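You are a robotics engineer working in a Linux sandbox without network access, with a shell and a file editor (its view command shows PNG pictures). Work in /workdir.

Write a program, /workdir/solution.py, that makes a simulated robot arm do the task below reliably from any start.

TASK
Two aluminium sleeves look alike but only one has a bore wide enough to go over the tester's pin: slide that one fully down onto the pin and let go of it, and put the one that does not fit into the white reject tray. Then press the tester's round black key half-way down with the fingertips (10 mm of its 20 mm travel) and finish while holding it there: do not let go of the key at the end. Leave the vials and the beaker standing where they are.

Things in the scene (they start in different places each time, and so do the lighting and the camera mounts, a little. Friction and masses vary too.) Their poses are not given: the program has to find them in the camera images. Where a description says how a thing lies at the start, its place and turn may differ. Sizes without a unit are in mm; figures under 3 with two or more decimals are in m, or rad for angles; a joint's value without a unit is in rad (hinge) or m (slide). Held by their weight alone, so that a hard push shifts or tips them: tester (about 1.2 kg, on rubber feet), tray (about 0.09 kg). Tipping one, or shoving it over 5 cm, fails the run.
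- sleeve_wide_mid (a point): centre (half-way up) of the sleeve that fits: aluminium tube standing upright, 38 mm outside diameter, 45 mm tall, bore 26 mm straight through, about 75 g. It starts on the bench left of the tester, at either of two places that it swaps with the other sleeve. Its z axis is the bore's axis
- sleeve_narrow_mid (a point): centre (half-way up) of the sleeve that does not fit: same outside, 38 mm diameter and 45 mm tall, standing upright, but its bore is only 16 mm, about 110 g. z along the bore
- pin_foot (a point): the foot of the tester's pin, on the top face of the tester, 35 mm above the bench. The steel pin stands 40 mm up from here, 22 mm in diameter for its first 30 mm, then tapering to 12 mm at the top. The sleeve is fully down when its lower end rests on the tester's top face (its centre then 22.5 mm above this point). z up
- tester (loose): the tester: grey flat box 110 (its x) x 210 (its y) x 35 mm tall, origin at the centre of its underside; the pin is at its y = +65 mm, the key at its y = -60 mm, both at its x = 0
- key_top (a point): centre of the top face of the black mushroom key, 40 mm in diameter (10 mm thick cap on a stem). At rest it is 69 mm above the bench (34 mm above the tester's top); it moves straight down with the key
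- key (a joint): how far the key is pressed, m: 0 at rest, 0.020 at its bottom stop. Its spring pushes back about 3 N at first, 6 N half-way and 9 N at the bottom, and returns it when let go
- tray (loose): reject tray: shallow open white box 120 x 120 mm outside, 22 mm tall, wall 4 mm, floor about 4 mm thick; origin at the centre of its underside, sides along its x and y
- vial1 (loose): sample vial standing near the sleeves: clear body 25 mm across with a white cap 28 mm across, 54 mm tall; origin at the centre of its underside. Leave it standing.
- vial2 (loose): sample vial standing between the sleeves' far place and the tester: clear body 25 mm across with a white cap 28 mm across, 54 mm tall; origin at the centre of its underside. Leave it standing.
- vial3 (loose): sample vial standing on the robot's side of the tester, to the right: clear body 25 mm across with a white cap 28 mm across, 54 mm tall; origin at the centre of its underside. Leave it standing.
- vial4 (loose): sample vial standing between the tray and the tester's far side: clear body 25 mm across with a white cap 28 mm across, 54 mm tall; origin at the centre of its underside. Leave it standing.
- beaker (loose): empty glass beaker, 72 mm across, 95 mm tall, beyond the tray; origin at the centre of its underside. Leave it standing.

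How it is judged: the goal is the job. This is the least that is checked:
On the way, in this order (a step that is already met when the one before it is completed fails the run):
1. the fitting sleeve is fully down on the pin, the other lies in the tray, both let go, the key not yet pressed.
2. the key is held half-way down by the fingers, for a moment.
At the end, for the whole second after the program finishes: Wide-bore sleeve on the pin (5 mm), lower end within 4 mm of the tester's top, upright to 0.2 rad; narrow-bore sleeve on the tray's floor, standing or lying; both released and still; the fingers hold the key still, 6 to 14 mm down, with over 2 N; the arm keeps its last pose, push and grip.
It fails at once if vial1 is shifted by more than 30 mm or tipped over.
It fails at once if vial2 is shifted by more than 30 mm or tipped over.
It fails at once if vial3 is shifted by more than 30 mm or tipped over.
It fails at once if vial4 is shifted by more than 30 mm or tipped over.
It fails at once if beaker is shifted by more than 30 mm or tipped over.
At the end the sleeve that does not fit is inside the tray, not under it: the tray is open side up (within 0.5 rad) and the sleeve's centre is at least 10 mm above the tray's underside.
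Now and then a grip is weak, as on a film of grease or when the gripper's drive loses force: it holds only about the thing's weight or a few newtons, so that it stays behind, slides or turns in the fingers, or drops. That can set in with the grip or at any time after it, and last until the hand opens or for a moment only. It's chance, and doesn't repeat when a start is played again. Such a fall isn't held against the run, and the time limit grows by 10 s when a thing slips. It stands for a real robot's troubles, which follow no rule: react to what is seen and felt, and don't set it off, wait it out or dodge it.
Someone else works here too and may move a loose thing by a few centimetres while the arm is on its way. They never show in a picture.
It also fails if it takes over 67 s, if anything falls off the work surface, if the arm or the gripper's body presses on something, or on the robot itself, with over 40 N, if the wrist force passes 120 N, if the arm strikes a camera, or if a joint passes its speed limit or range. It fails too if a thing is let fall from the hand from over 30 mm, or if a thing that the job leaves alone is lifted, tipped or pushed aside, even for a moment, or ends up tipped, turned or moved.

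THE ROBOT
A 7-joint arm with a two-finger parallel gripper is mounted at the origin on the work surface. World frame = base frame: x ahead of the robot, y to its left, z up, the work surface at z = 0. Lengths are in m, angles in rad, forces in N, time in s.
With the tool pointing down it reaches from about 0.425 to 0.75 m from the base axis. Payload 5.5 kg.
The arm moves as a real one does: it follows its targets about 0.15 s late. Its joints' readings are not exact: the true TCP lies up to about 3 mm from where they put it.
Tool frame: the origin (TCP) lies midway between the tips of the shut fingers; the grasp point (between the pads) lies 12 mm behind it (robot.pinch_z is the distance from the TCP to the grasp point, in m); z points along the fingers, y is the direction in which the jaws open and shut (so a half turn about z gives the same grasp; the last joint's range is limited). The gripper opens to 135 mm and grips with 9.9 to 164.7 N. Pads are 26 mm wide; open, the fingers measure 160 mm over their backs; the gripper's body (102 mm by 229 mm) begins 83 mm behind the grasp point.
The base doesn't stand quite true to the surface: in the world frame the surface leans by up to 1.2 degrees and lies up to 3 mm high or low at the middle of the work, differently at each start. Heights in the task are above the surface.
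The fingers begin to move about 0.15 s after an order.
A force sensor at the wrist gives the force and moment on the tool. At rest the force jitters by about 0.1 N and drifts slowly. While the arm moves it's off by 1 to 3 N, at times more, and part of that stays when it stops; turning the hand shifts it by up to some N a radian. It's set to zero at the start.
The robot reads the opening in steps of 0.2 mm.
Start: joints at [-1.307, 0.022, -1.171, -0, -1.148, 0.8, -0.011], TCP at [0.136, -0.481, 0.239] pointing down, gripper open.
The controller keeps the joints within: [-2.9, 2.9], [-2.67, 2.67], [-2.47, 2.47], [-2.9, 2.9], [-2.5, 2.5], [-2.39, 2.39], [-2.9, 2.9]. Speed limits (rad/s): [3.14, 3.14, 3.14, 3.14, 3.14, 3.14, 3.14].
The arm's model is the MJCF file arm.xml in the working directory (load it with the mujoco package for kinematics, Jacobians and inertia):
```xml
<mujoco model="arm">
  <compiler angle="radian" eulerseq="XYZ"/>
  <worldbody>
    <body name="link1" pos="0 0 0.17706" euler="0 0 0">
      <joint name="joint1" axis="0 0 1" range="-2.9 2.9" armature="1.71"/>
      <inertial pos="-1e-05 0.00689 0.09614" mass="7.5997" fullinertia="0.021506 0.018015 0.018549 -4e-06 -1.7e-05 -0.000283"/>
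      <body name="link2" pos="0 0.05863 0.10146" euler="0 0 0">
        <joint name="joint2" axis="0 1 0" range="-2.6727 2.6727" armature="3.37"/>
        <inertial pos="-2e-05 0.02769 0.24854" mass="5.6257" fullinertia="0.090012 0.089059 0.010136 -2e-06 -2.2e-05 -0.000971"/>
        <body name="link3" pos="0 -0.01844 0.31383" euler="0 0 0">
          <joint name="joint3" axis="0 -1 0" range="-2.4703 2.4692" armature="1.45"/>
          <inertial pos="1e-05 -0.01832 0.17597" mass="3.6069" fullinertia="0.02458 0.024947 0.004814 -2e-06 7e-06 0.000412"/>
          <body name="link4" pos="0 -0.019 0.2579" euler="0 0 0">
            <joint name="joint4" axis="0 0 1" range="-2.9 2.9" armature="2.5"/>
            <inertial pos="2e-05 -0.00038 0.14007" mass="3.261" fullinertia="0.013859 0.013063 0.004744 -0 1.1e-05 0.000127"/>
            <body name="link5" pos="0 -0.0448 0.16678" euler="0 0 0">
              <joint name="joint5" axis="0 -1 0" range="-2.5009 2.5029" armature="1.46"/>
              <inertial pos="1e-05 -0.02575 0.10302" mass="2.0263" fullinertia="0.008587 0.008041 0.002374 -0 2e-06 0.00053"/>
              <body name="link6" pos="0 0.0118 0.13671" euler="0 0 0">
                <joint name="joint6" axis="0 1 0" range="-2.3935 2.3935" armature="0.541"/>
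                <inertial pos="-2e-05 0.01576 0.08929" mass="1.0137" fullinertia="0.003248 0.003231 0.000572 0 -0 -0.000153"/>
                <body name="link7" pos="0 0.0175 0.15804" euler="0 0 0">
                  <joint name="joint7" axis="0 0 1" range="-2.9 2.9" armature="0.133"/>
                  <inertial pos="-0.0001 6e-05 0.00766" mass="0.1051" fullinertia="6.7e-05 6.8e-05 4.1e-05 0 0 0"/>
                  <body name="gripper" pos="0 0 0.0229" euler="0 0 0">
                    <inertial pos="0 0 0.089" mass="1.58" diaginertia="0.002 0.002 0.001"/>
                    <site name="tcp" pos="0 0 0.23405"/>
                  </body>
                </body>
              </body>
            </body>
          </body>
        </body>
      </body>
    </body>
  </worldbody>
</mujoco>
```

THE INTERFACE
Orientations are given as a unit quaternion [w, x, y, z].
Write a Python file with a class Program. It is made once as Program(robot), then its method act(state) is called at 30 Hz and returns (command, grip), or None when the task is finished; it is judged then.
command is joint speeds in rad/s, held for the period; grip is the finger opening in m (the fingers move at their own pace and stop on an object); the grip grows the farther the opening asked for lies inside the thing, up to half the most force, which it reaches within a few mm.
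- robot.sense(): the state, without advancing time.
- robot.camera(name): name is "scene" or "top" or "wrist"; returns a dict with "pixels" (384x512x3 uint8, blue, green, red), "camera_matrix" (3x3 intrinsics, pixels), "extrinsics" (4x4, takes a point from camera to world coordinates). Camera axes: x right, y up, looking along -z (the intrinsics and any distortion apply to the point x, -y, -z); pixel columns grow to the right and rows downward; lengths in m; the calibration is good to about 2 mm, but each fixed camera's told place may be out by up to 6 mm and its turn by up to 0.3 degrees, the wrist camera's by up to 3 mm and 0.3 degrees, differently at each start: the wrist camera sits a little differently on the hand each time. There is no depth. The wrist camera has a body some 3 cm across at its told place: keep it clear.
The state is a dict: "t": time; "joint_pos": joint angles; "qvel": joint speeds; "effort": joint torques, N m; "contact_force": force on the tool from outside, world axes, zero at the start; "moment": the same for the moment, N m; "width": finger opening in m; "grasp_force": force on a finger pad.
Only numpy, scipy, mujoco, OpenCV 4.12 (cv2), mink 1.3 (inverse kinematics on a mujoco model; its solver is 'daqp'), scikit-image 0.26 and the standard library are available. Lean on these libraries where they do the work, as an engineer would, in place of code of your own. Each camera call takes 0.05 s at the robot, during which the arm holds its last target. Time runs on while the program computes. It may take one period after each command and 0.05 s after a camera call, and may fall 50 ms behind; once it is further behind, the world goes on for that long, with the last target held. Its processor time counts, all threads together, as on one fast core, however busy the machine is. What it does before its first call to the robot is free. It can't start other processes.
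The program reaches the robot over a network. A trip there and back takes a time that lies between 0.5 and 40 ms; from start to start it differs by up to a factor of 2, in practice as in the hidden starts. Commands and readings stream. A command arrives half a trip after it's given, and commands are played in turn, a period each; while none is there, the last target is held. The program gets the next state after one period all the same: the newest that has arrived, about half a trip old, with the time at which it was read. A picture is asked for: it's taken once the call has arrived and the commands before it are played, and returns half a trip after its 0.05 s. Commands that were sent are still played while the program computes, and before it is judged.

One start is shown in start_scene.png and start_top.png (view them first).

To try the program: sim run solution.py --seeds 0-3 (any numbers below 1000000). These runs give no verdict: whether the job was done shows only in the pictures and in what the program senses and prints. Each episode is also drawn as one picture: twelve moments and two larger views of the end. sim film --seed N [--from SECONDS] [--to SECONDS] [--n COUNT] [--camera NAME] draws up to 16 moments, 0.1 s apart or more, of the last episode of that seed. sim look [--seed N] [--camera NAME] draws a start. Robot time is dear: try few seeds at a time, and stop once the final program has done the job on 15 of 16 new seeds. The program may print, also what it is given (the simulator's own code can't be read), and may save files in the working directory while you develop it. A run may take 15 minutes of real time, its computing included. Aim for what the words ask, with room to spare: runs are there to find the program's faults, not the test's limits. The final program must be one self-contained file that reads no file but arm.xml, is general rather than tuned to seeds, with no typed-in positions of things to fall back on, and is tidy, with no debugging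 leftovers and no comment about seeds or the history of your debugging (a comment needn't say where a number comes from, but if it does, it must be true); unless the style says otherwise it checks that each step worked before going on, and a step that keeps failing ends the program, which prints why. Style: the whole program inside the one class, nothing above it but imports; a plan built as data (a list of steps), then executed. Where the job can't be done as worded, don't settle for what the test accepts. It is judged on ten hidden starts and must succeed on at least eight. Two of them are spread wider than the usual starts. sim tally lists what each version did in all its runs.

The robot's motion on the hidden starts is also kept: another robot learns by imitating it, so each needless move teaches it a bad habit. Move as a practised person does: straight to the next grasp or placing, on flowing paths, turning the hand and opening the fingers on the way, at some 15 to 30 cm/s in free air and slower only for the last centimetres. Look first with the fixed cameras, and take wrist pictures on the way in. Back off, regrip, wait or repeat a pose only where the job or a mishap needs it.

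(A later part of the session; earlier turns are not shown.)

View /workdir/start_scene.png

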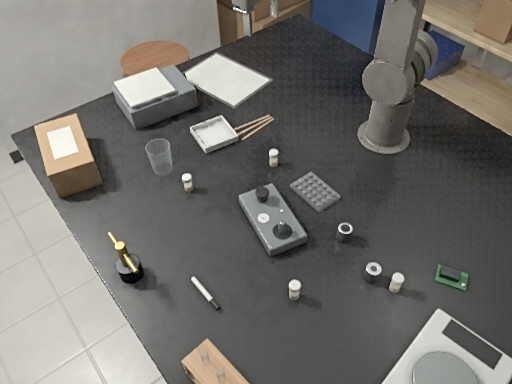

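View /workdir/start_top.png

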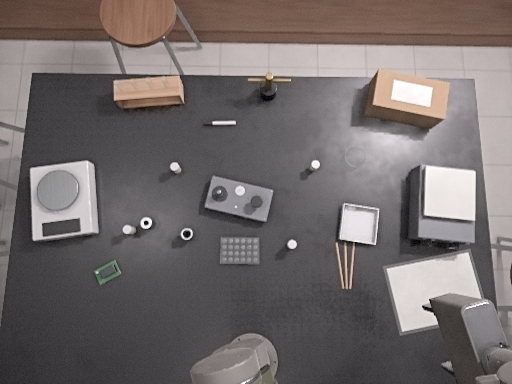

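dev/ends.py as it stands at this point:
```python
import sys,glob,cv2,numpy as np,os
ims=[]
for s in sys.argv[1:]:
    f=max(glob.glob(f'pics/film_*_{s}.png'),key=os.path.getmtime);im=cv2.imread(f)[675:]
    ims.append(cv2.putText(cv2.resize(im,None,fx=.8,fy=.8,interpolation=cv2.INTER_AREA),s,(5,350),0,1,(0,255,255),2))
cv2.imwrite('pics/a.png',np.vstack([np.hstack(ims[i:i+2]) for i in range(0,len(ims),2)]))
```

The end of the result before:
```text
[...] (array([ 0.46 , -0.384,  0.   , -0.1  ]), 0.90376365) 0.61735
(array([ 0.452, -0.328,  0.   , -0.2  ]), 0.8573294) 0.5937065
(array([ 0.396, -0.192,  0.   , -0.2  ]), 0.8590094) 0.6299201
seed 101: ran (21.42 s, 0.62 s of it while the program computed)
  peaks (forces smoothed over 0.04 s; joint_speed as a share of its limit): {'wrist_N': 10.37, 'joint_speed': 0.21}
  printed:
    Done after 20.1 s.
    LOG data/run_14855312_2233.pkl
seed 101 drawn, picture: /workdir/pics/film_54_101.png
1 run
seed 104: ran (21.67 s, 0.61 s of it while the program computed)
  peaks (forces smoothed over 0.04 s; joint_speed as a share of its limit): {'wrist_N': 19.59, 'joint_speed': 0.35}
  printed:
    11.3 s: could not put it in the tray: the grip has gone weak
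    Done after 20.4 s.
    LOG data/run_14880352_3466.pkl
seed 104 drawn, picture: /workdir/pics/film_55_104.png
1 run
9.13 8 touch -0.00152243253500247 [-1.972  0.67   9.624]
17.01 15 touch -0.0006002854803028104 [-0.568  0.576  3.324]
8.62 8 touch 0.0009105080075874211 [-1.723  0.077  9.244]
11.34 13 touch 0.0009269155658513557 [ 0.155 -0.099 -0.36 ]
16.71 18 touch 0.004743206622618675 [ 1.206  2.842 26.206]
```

```bash
cd /workdir; md5sum solution.py; sim run solution.py --seeds 200-207 | grep -v drawn; python dev/ends.py $(seq 200 207)
```

View /workdir/pics/a.png

```text
3133eb55bed594cc4aac7ab175e7855b  solution.py
seed 200: ran (25.78 s, 0.7 s of it while the program computed)
  peaks (forces smoothed over 0.04 s; joint_speed as a share of its limit): {'wrist_N': 20.02, 'joint_speed': 0.21}
  printed:
    13.4 s: could not put it in the tray: the grip has gone weak
    Done after 24.5 s.
seed 201: ran (19.19 s, 0.62 s of it while the program computed)
  peaks (forces smoothed over 0.04 s; joint_speed as a share of its limit): {'wrist_N': 14.34, 'joint_speed': 0.21}
  printed:
    Done after 17.9 s.
seed 202: ran (20.15 s, 0.68 s of it while the program computed)
  peaks (forces smoothed over 0.04 s; joint_speed as a share of its limit): {'wrist_N': 15.14, 'joint_speed': 0.35}
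  printed:
    Done after 18.8 s.
seed 203: ran (23.53 s, 0.62 s of it while the program computed)
  peaks (forces smoothed over 0.04 s; joint_speed as a share of its limit): {'wrist_N': 13.28, 'joint_speed': 0.21}; upsets: ['sleeve_wide was moved 23 mm at 4.1 s']
  printed:
    6.2 s: could not slide it onto the pin: the grip has gone weak
    Done after 22.2 s.
seed 204: ran (20.26 s, 0.55 s of it while the program computed)
  peaks (forces smoothed over 0.04 s; joint_speed as a share of its limit): {'wrist_N': 13.36, 'joint_speed': 0.21}
  printed:
    Done after 19.0 s.
seed 205: ran (21.87 s, 0.63 s of it while the program computed)
  peaks (forces smoothed over 0.04 s; joint_speed as a share of its limit): {'wrist_N': 12.15, 'joint_speed': 0.21}; upsets: ['sleeve_wide was moved 21 mm at 3.7 s']
  printed:
    Done after 20.6 s.
seed 206: ran (25.15 s, 0.62 s of it while the program computed)
  peaks (forces smoothed over 0.04 s; joint_speed as a share of its limit): {'wrist_N': 17.57, 'joint_speed': 0.44}; upsets: ['sleeve_wide was moved 22 mm at 3.8 s']
  printed:
    13.6 s: could not put it in the tray: the grip has gone weak
    Done after 23.9 s.
seed 207: ran (23.76 s, 0.62 s of it while the program computed)
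  peaks (forces smoothed over 0.04 s; joint_speed as a share of its limit): {'wrist_N': 10.81, 'joint_speed': 0.32}; upsets: ['sleeve_wide was moved 16 mm at 3.7 s']
  printed:
    6.0 s: could not slide it onto the pin: the grip has gone weak
    Done after 22.4 s.
8 run
```

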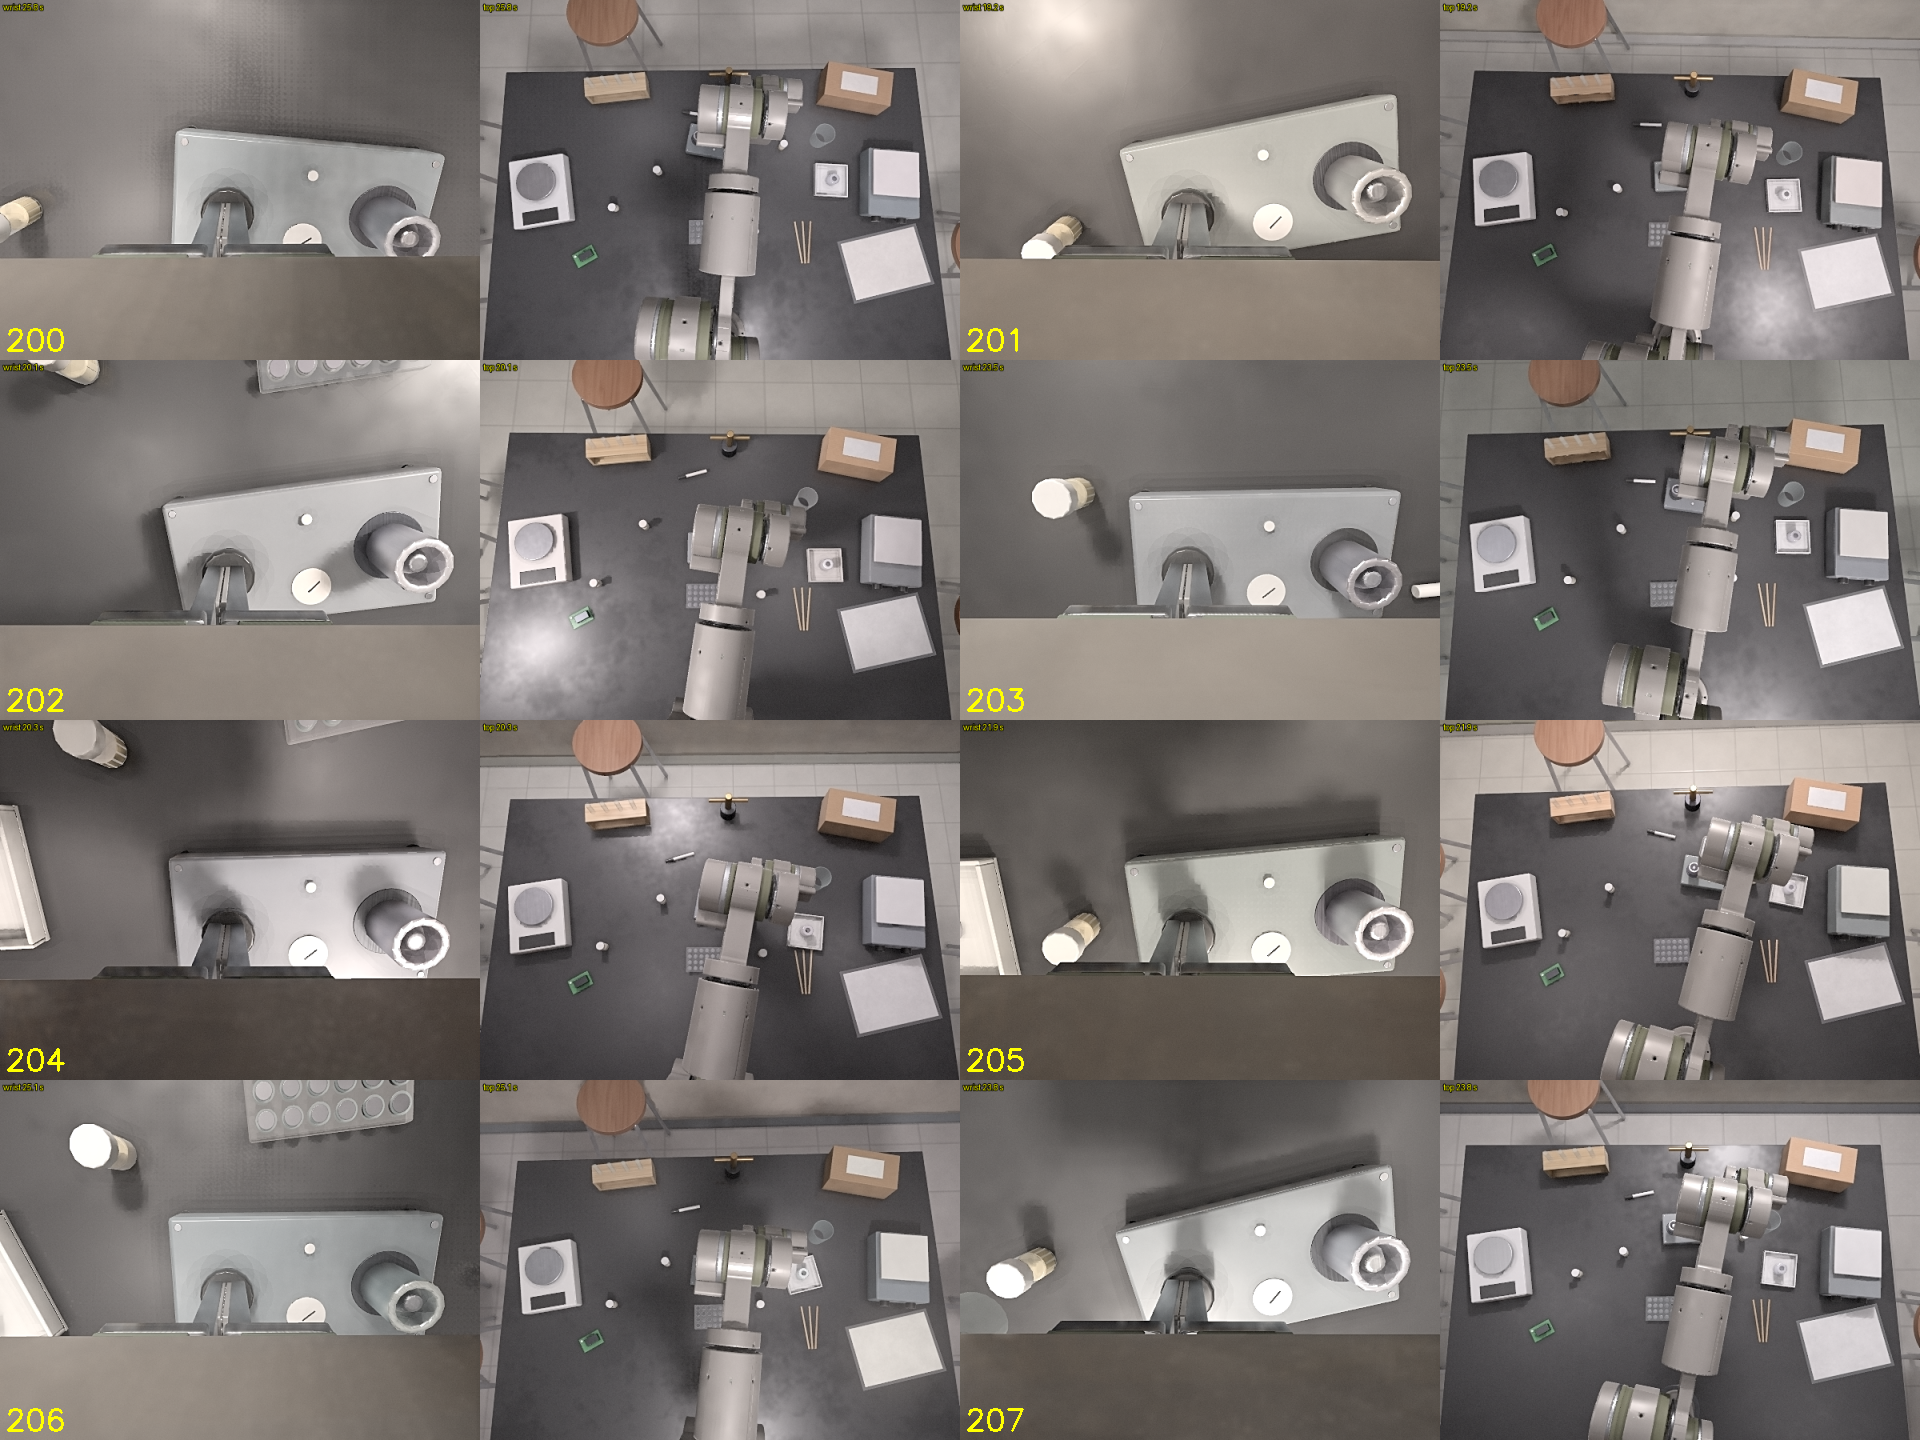

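```bash
cd /workdir; sim run solution.py --seeds 208-215 | grep -v drawn; python dev/ends.py $(seq 208 215); sim film --seed 206 --from 12.6 --to 18.6 --n 16
```

View /workdir/pics/a.png

```text
seed 208: ran (20.14 s, 0.64 s of it while the program computed)
  peaks (forces smoothed over 0.04 s; joint_speed as a share of its limit): {'wrist_N': 14.16, 'joint_speed': 0.21}
  printed:
    Done after 18.8 s.
seed 209: ran (19.91 s, 0.66 s of it while the program computed)
  peaks (forces smoothed over 0.04 s; joint_speed as a share of its limit): {'wrist_N': 13.31, 'joint_speed': 0.56}
  printed:
    Done after 18.6 s.
seed 210: ran (22.23 s, 0.61 s of it while the program computed)
  peaks (forces smoothed over 0.04 s; joint_speed as a share of its limit): {'wrist_N': 12.77, 'joint_speed': 0.34}; upsets: ['sleeve_wide was moved 23 mm at 3.7 s']
  printed:
    12.8 s: could not put it in the tray: the grip has gone weak
    Done after 20.9 s.
seed 211: ran (22.07 s, 0.57 s of it while the program computed)
  peaks (forces smoothed over 0.04 s; joint_speed as a share of its limit): {'wrist_N': 15.06, 'joint_speed': 0.23}; upsets: ['sleeve_wide was moved 22 mm at 3.8 s']
  printed:
    Done after 20.8 s.
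seed 212: ran (22.75 s, 0.62 s of it while the program computed)
  peaks (forces smoothed over 0.04 s; joint_speed as a share of its limit): {'wrist_N': 12.32, 'joint_speed': 0.24}
  printed:
    10.9 s: could not slide it onto the pin: the sleeve is not seen down on the pin
    Done after 21.4 s.
seed 213: ran (19.67 s, 0.63 s of it while the program computed)
  peaks (forces smoothed over 0.04 s; joint_speed as a share of its limit): {'wrist_N': 12.95, 'joint_speed': 0.23}
  printed:
    Done after 18.4 s.
seed 214: ran (20.91 s, 0.65 s of it while the program computed)
  peaks (forces smoothed over 0.04 s; joint_speed as a share of its limit): {'wrist_N': 14.6, 'joint_speed': 0.53}; upsets: ['sleeve_wide was moved 24 mm at 3.1 s']
  printed:
    Done after 19.6 s.
seed 215: ran (20.57 s, 0.63 s of it while the program computed)
  peaks (forces smoothed over 0.04 s; joint_speed as a share of its limit): {'wrist_N': 13.42, 'joint_speed': 0.21}; upsets: ['sleeve_wide was moved 25 mm at 3.5 s']
  printed:
    Done after 19.3 s.
8 run
picture: /workdir/pics/part_1_206.png
```

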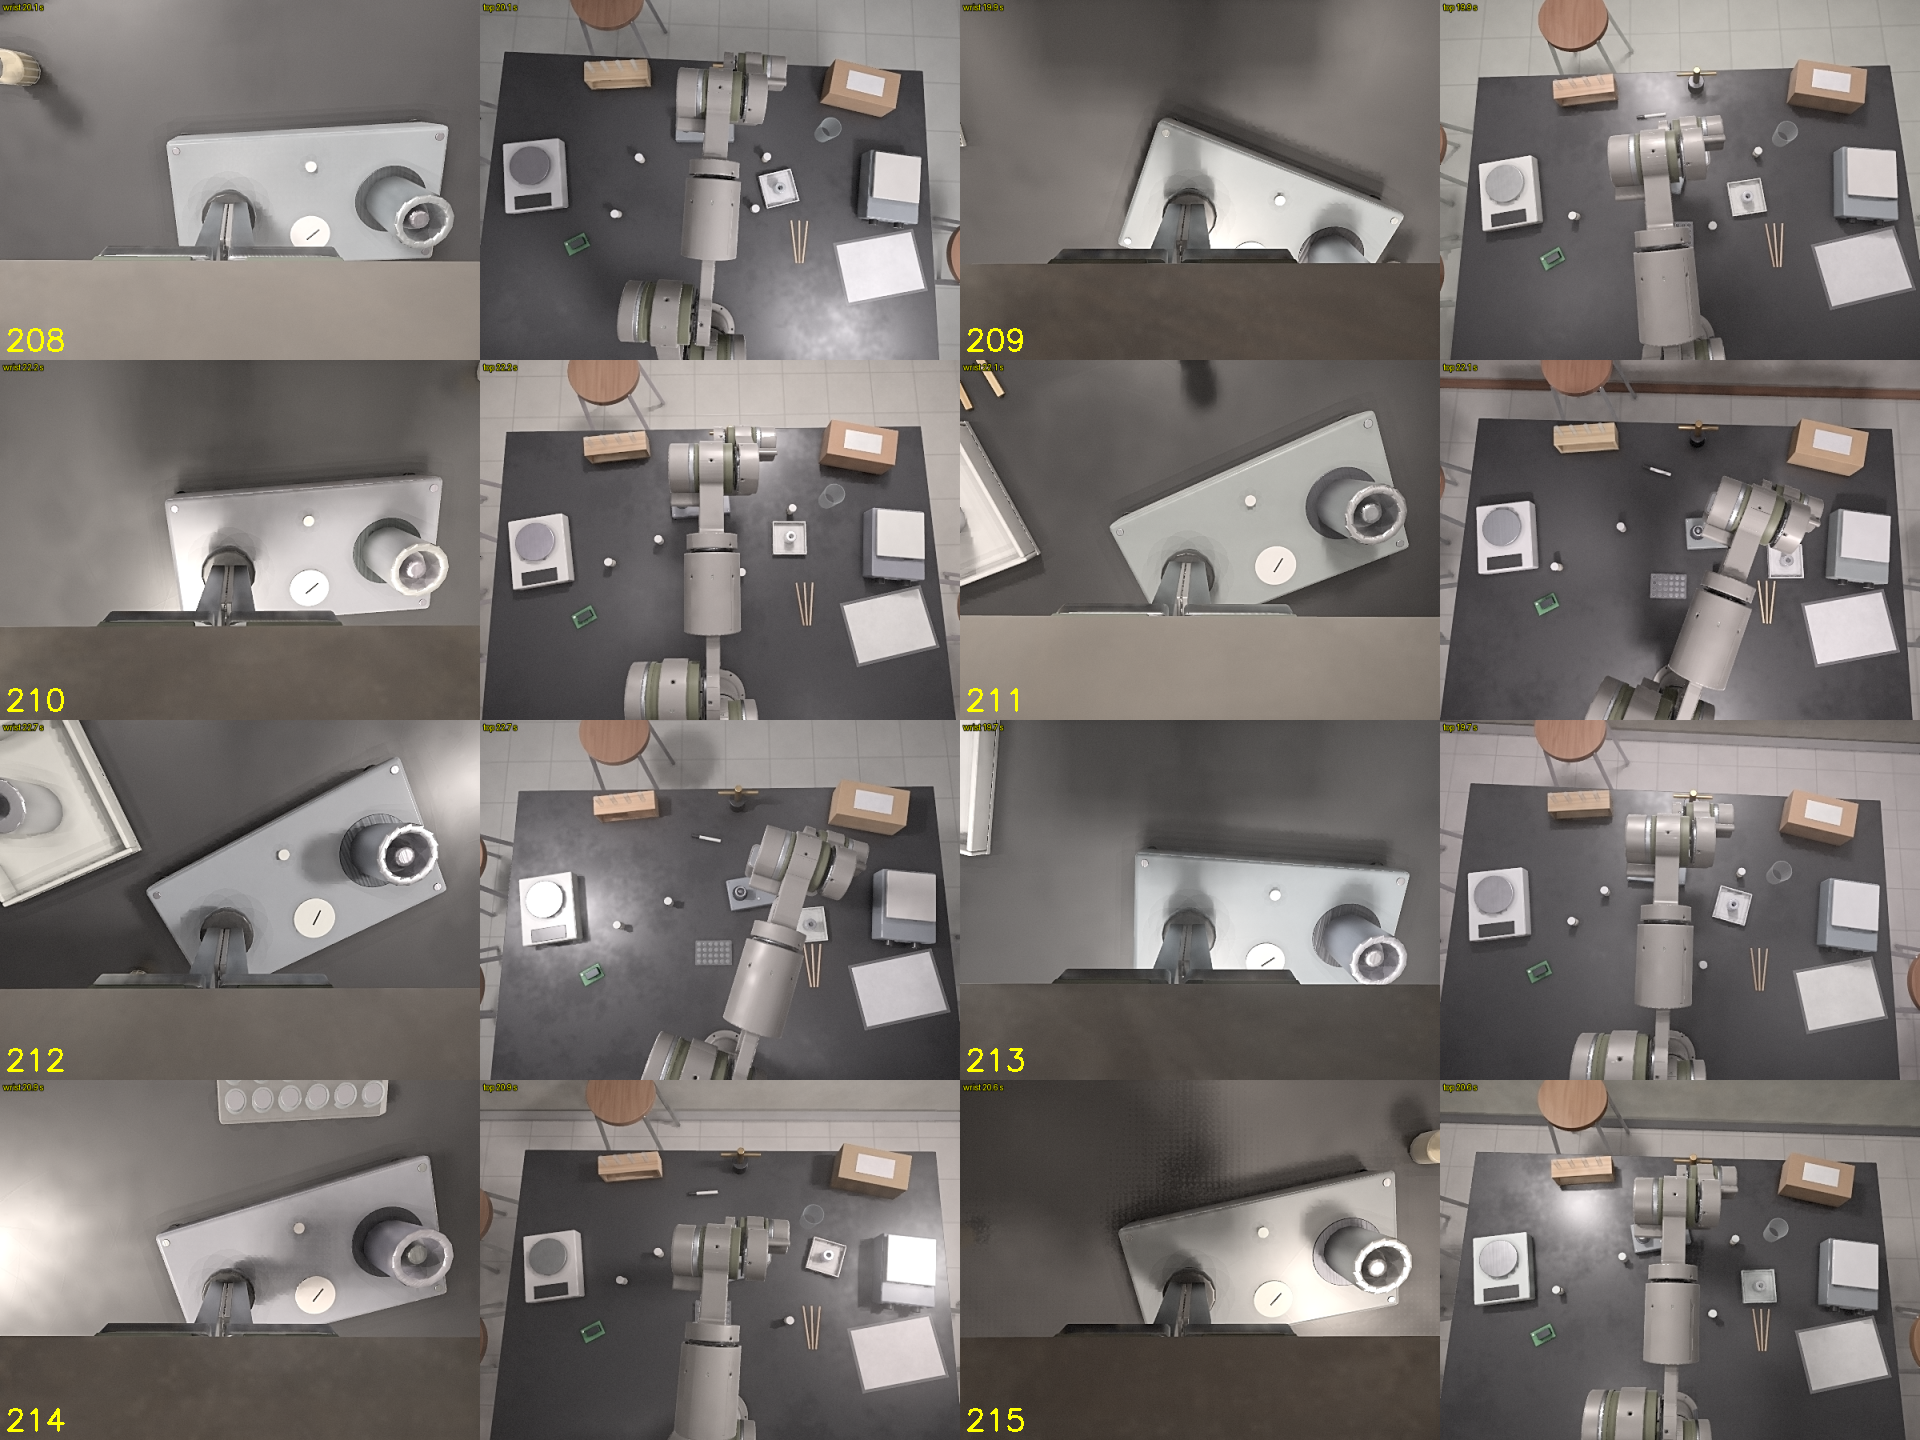

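```bash
cd /workdir; sim film --seed 209 --from 17.2 --to 18.4 --n 4 --camera wrist; sim tally | tail -8; md5sum solution.py; grep -niE "debug|seed|pickle|open\(" solution.py; head -12 solution.py; wc -l solution.py
```

View /workdir/pics/part_1_206.png

```text
picture: /workdir/pics/part_2_209.png
version 9, dev/rec_inj.py: 2 runs, on seeds 14-15; peak wrist force 15 N, highest fall 77 mm, largest shift of a thing to be left alone 0 mm
version 10, dev/rec_inj.py: 1 runs, on seeds 16; peak wrist force 30 N, highest fall 0 mm, largest shift of a thing to be left alone 0 mm
version 11, dev/rec_inj.py: 1 runs, on seeds 17; peak wrist force 13 N, highest fall 0 mm, largest shift of a thing to be left alone 0 mm
version 12, dev/rec_inj.py: 2 runs, on seeds 18-19; peak wrist force 18 N, highest fall 77 mm, largest shift of a thing to be left alone 0 mm
version 13, solution.py: 8 runs, on seeds 100-107; peak wrist force 61 N, highest fall 0 mm, largest shift of a thing to be left alone 0 mm
version 14, dev/rec.py: 3 runs, on seeds 101-102,104; peak wrist force 88 N, highest fall 0 mm, largest shift of a thing to be left alone 0 mm
version 15, dev/rec.py: 2 runs, on seeds 101,104; peak wrist force 20 N, highest fall 0 mm, largest shift of a thing to be left alone 0 mm
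version 16, solution.py as it stands: 16 runs, on seeds 200-215; peak wrist force 20 N, highest fall 0 mm, largest shift of a thing to be left alone 0 mm
3133eb55bed594cc4aac7ab175e7855b  solution.py
from collections import deque
from types import SimpleNamespace

import cv2
import mink
import mujoco
import numpy as np
from scipy.optimize import least_squares
from scipy.spatial import cKDTree
from scipy.spatial.transform import Rotation


882 solution.py
```

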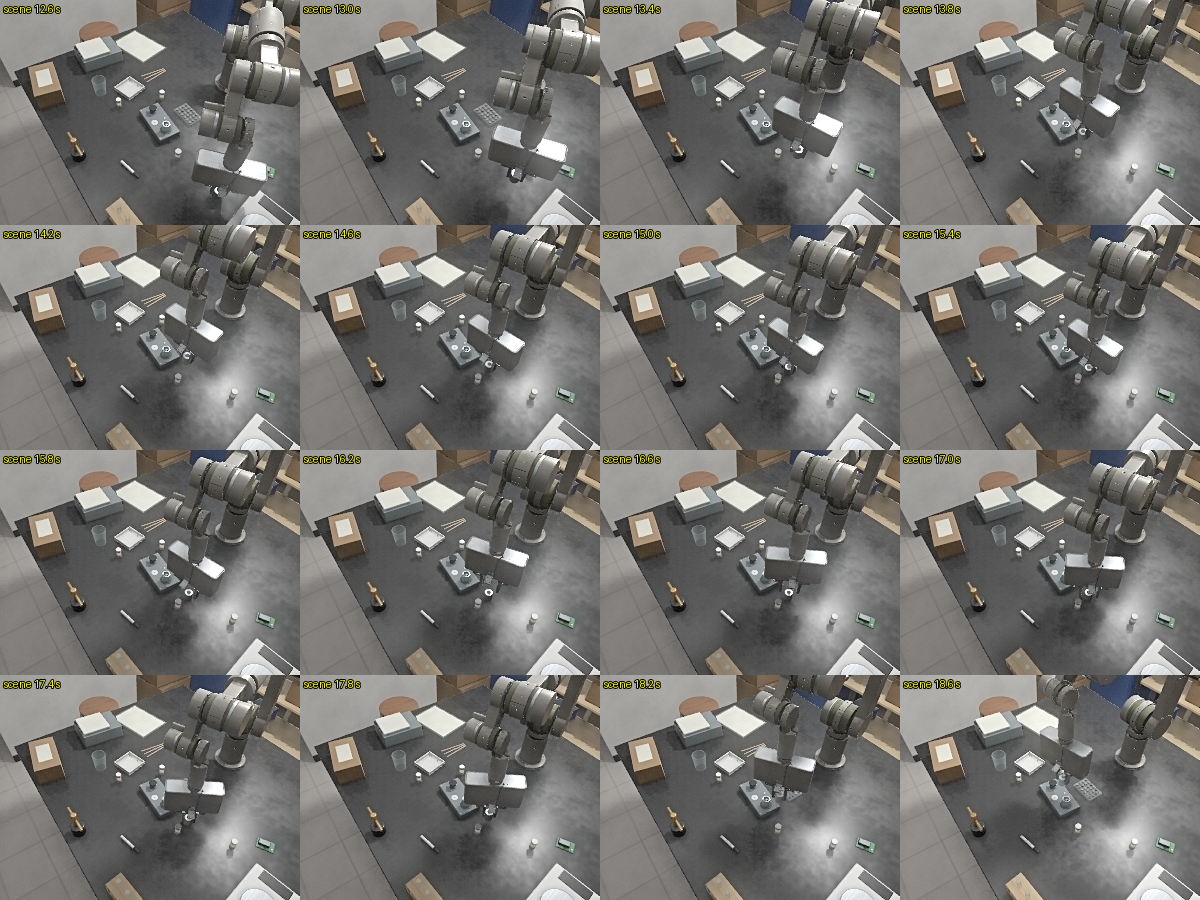

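View /workdir/pics/part_2_209.png

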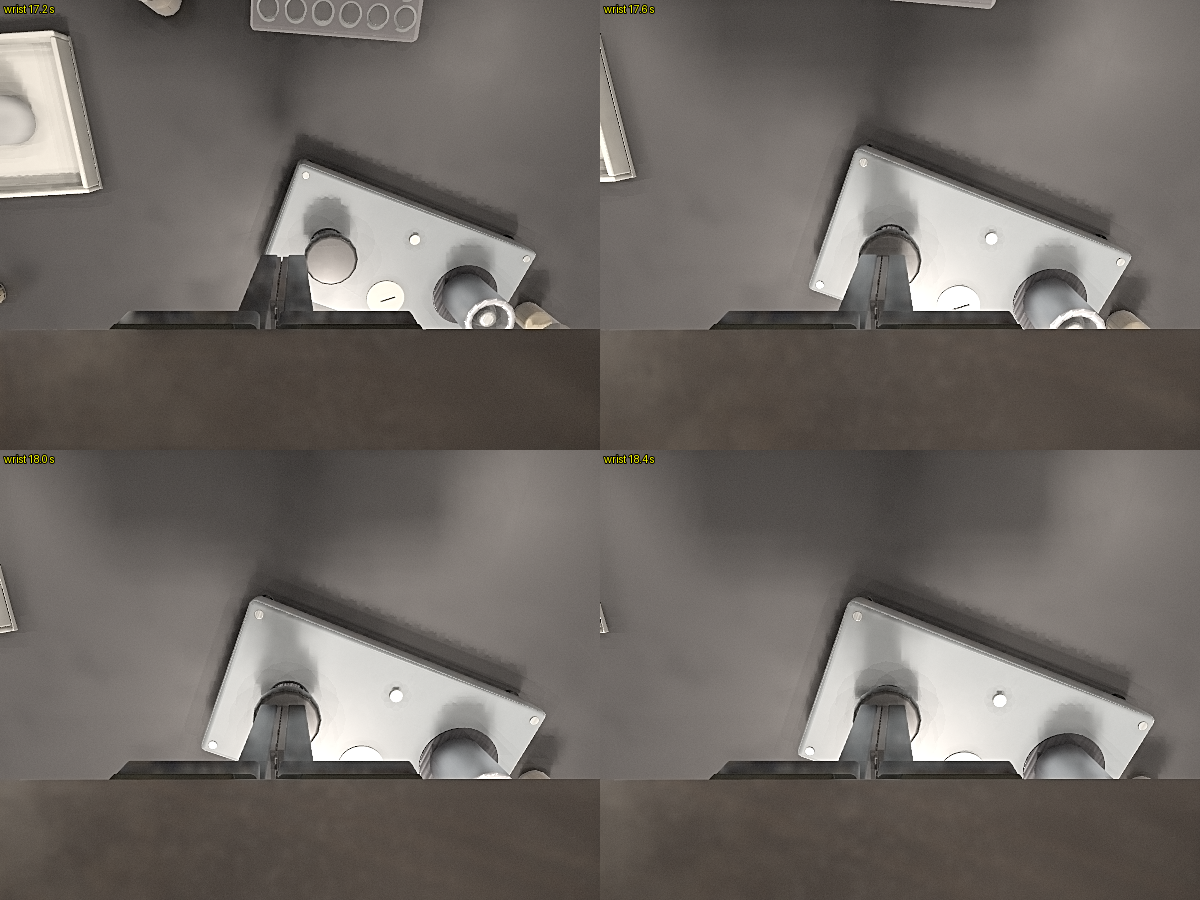

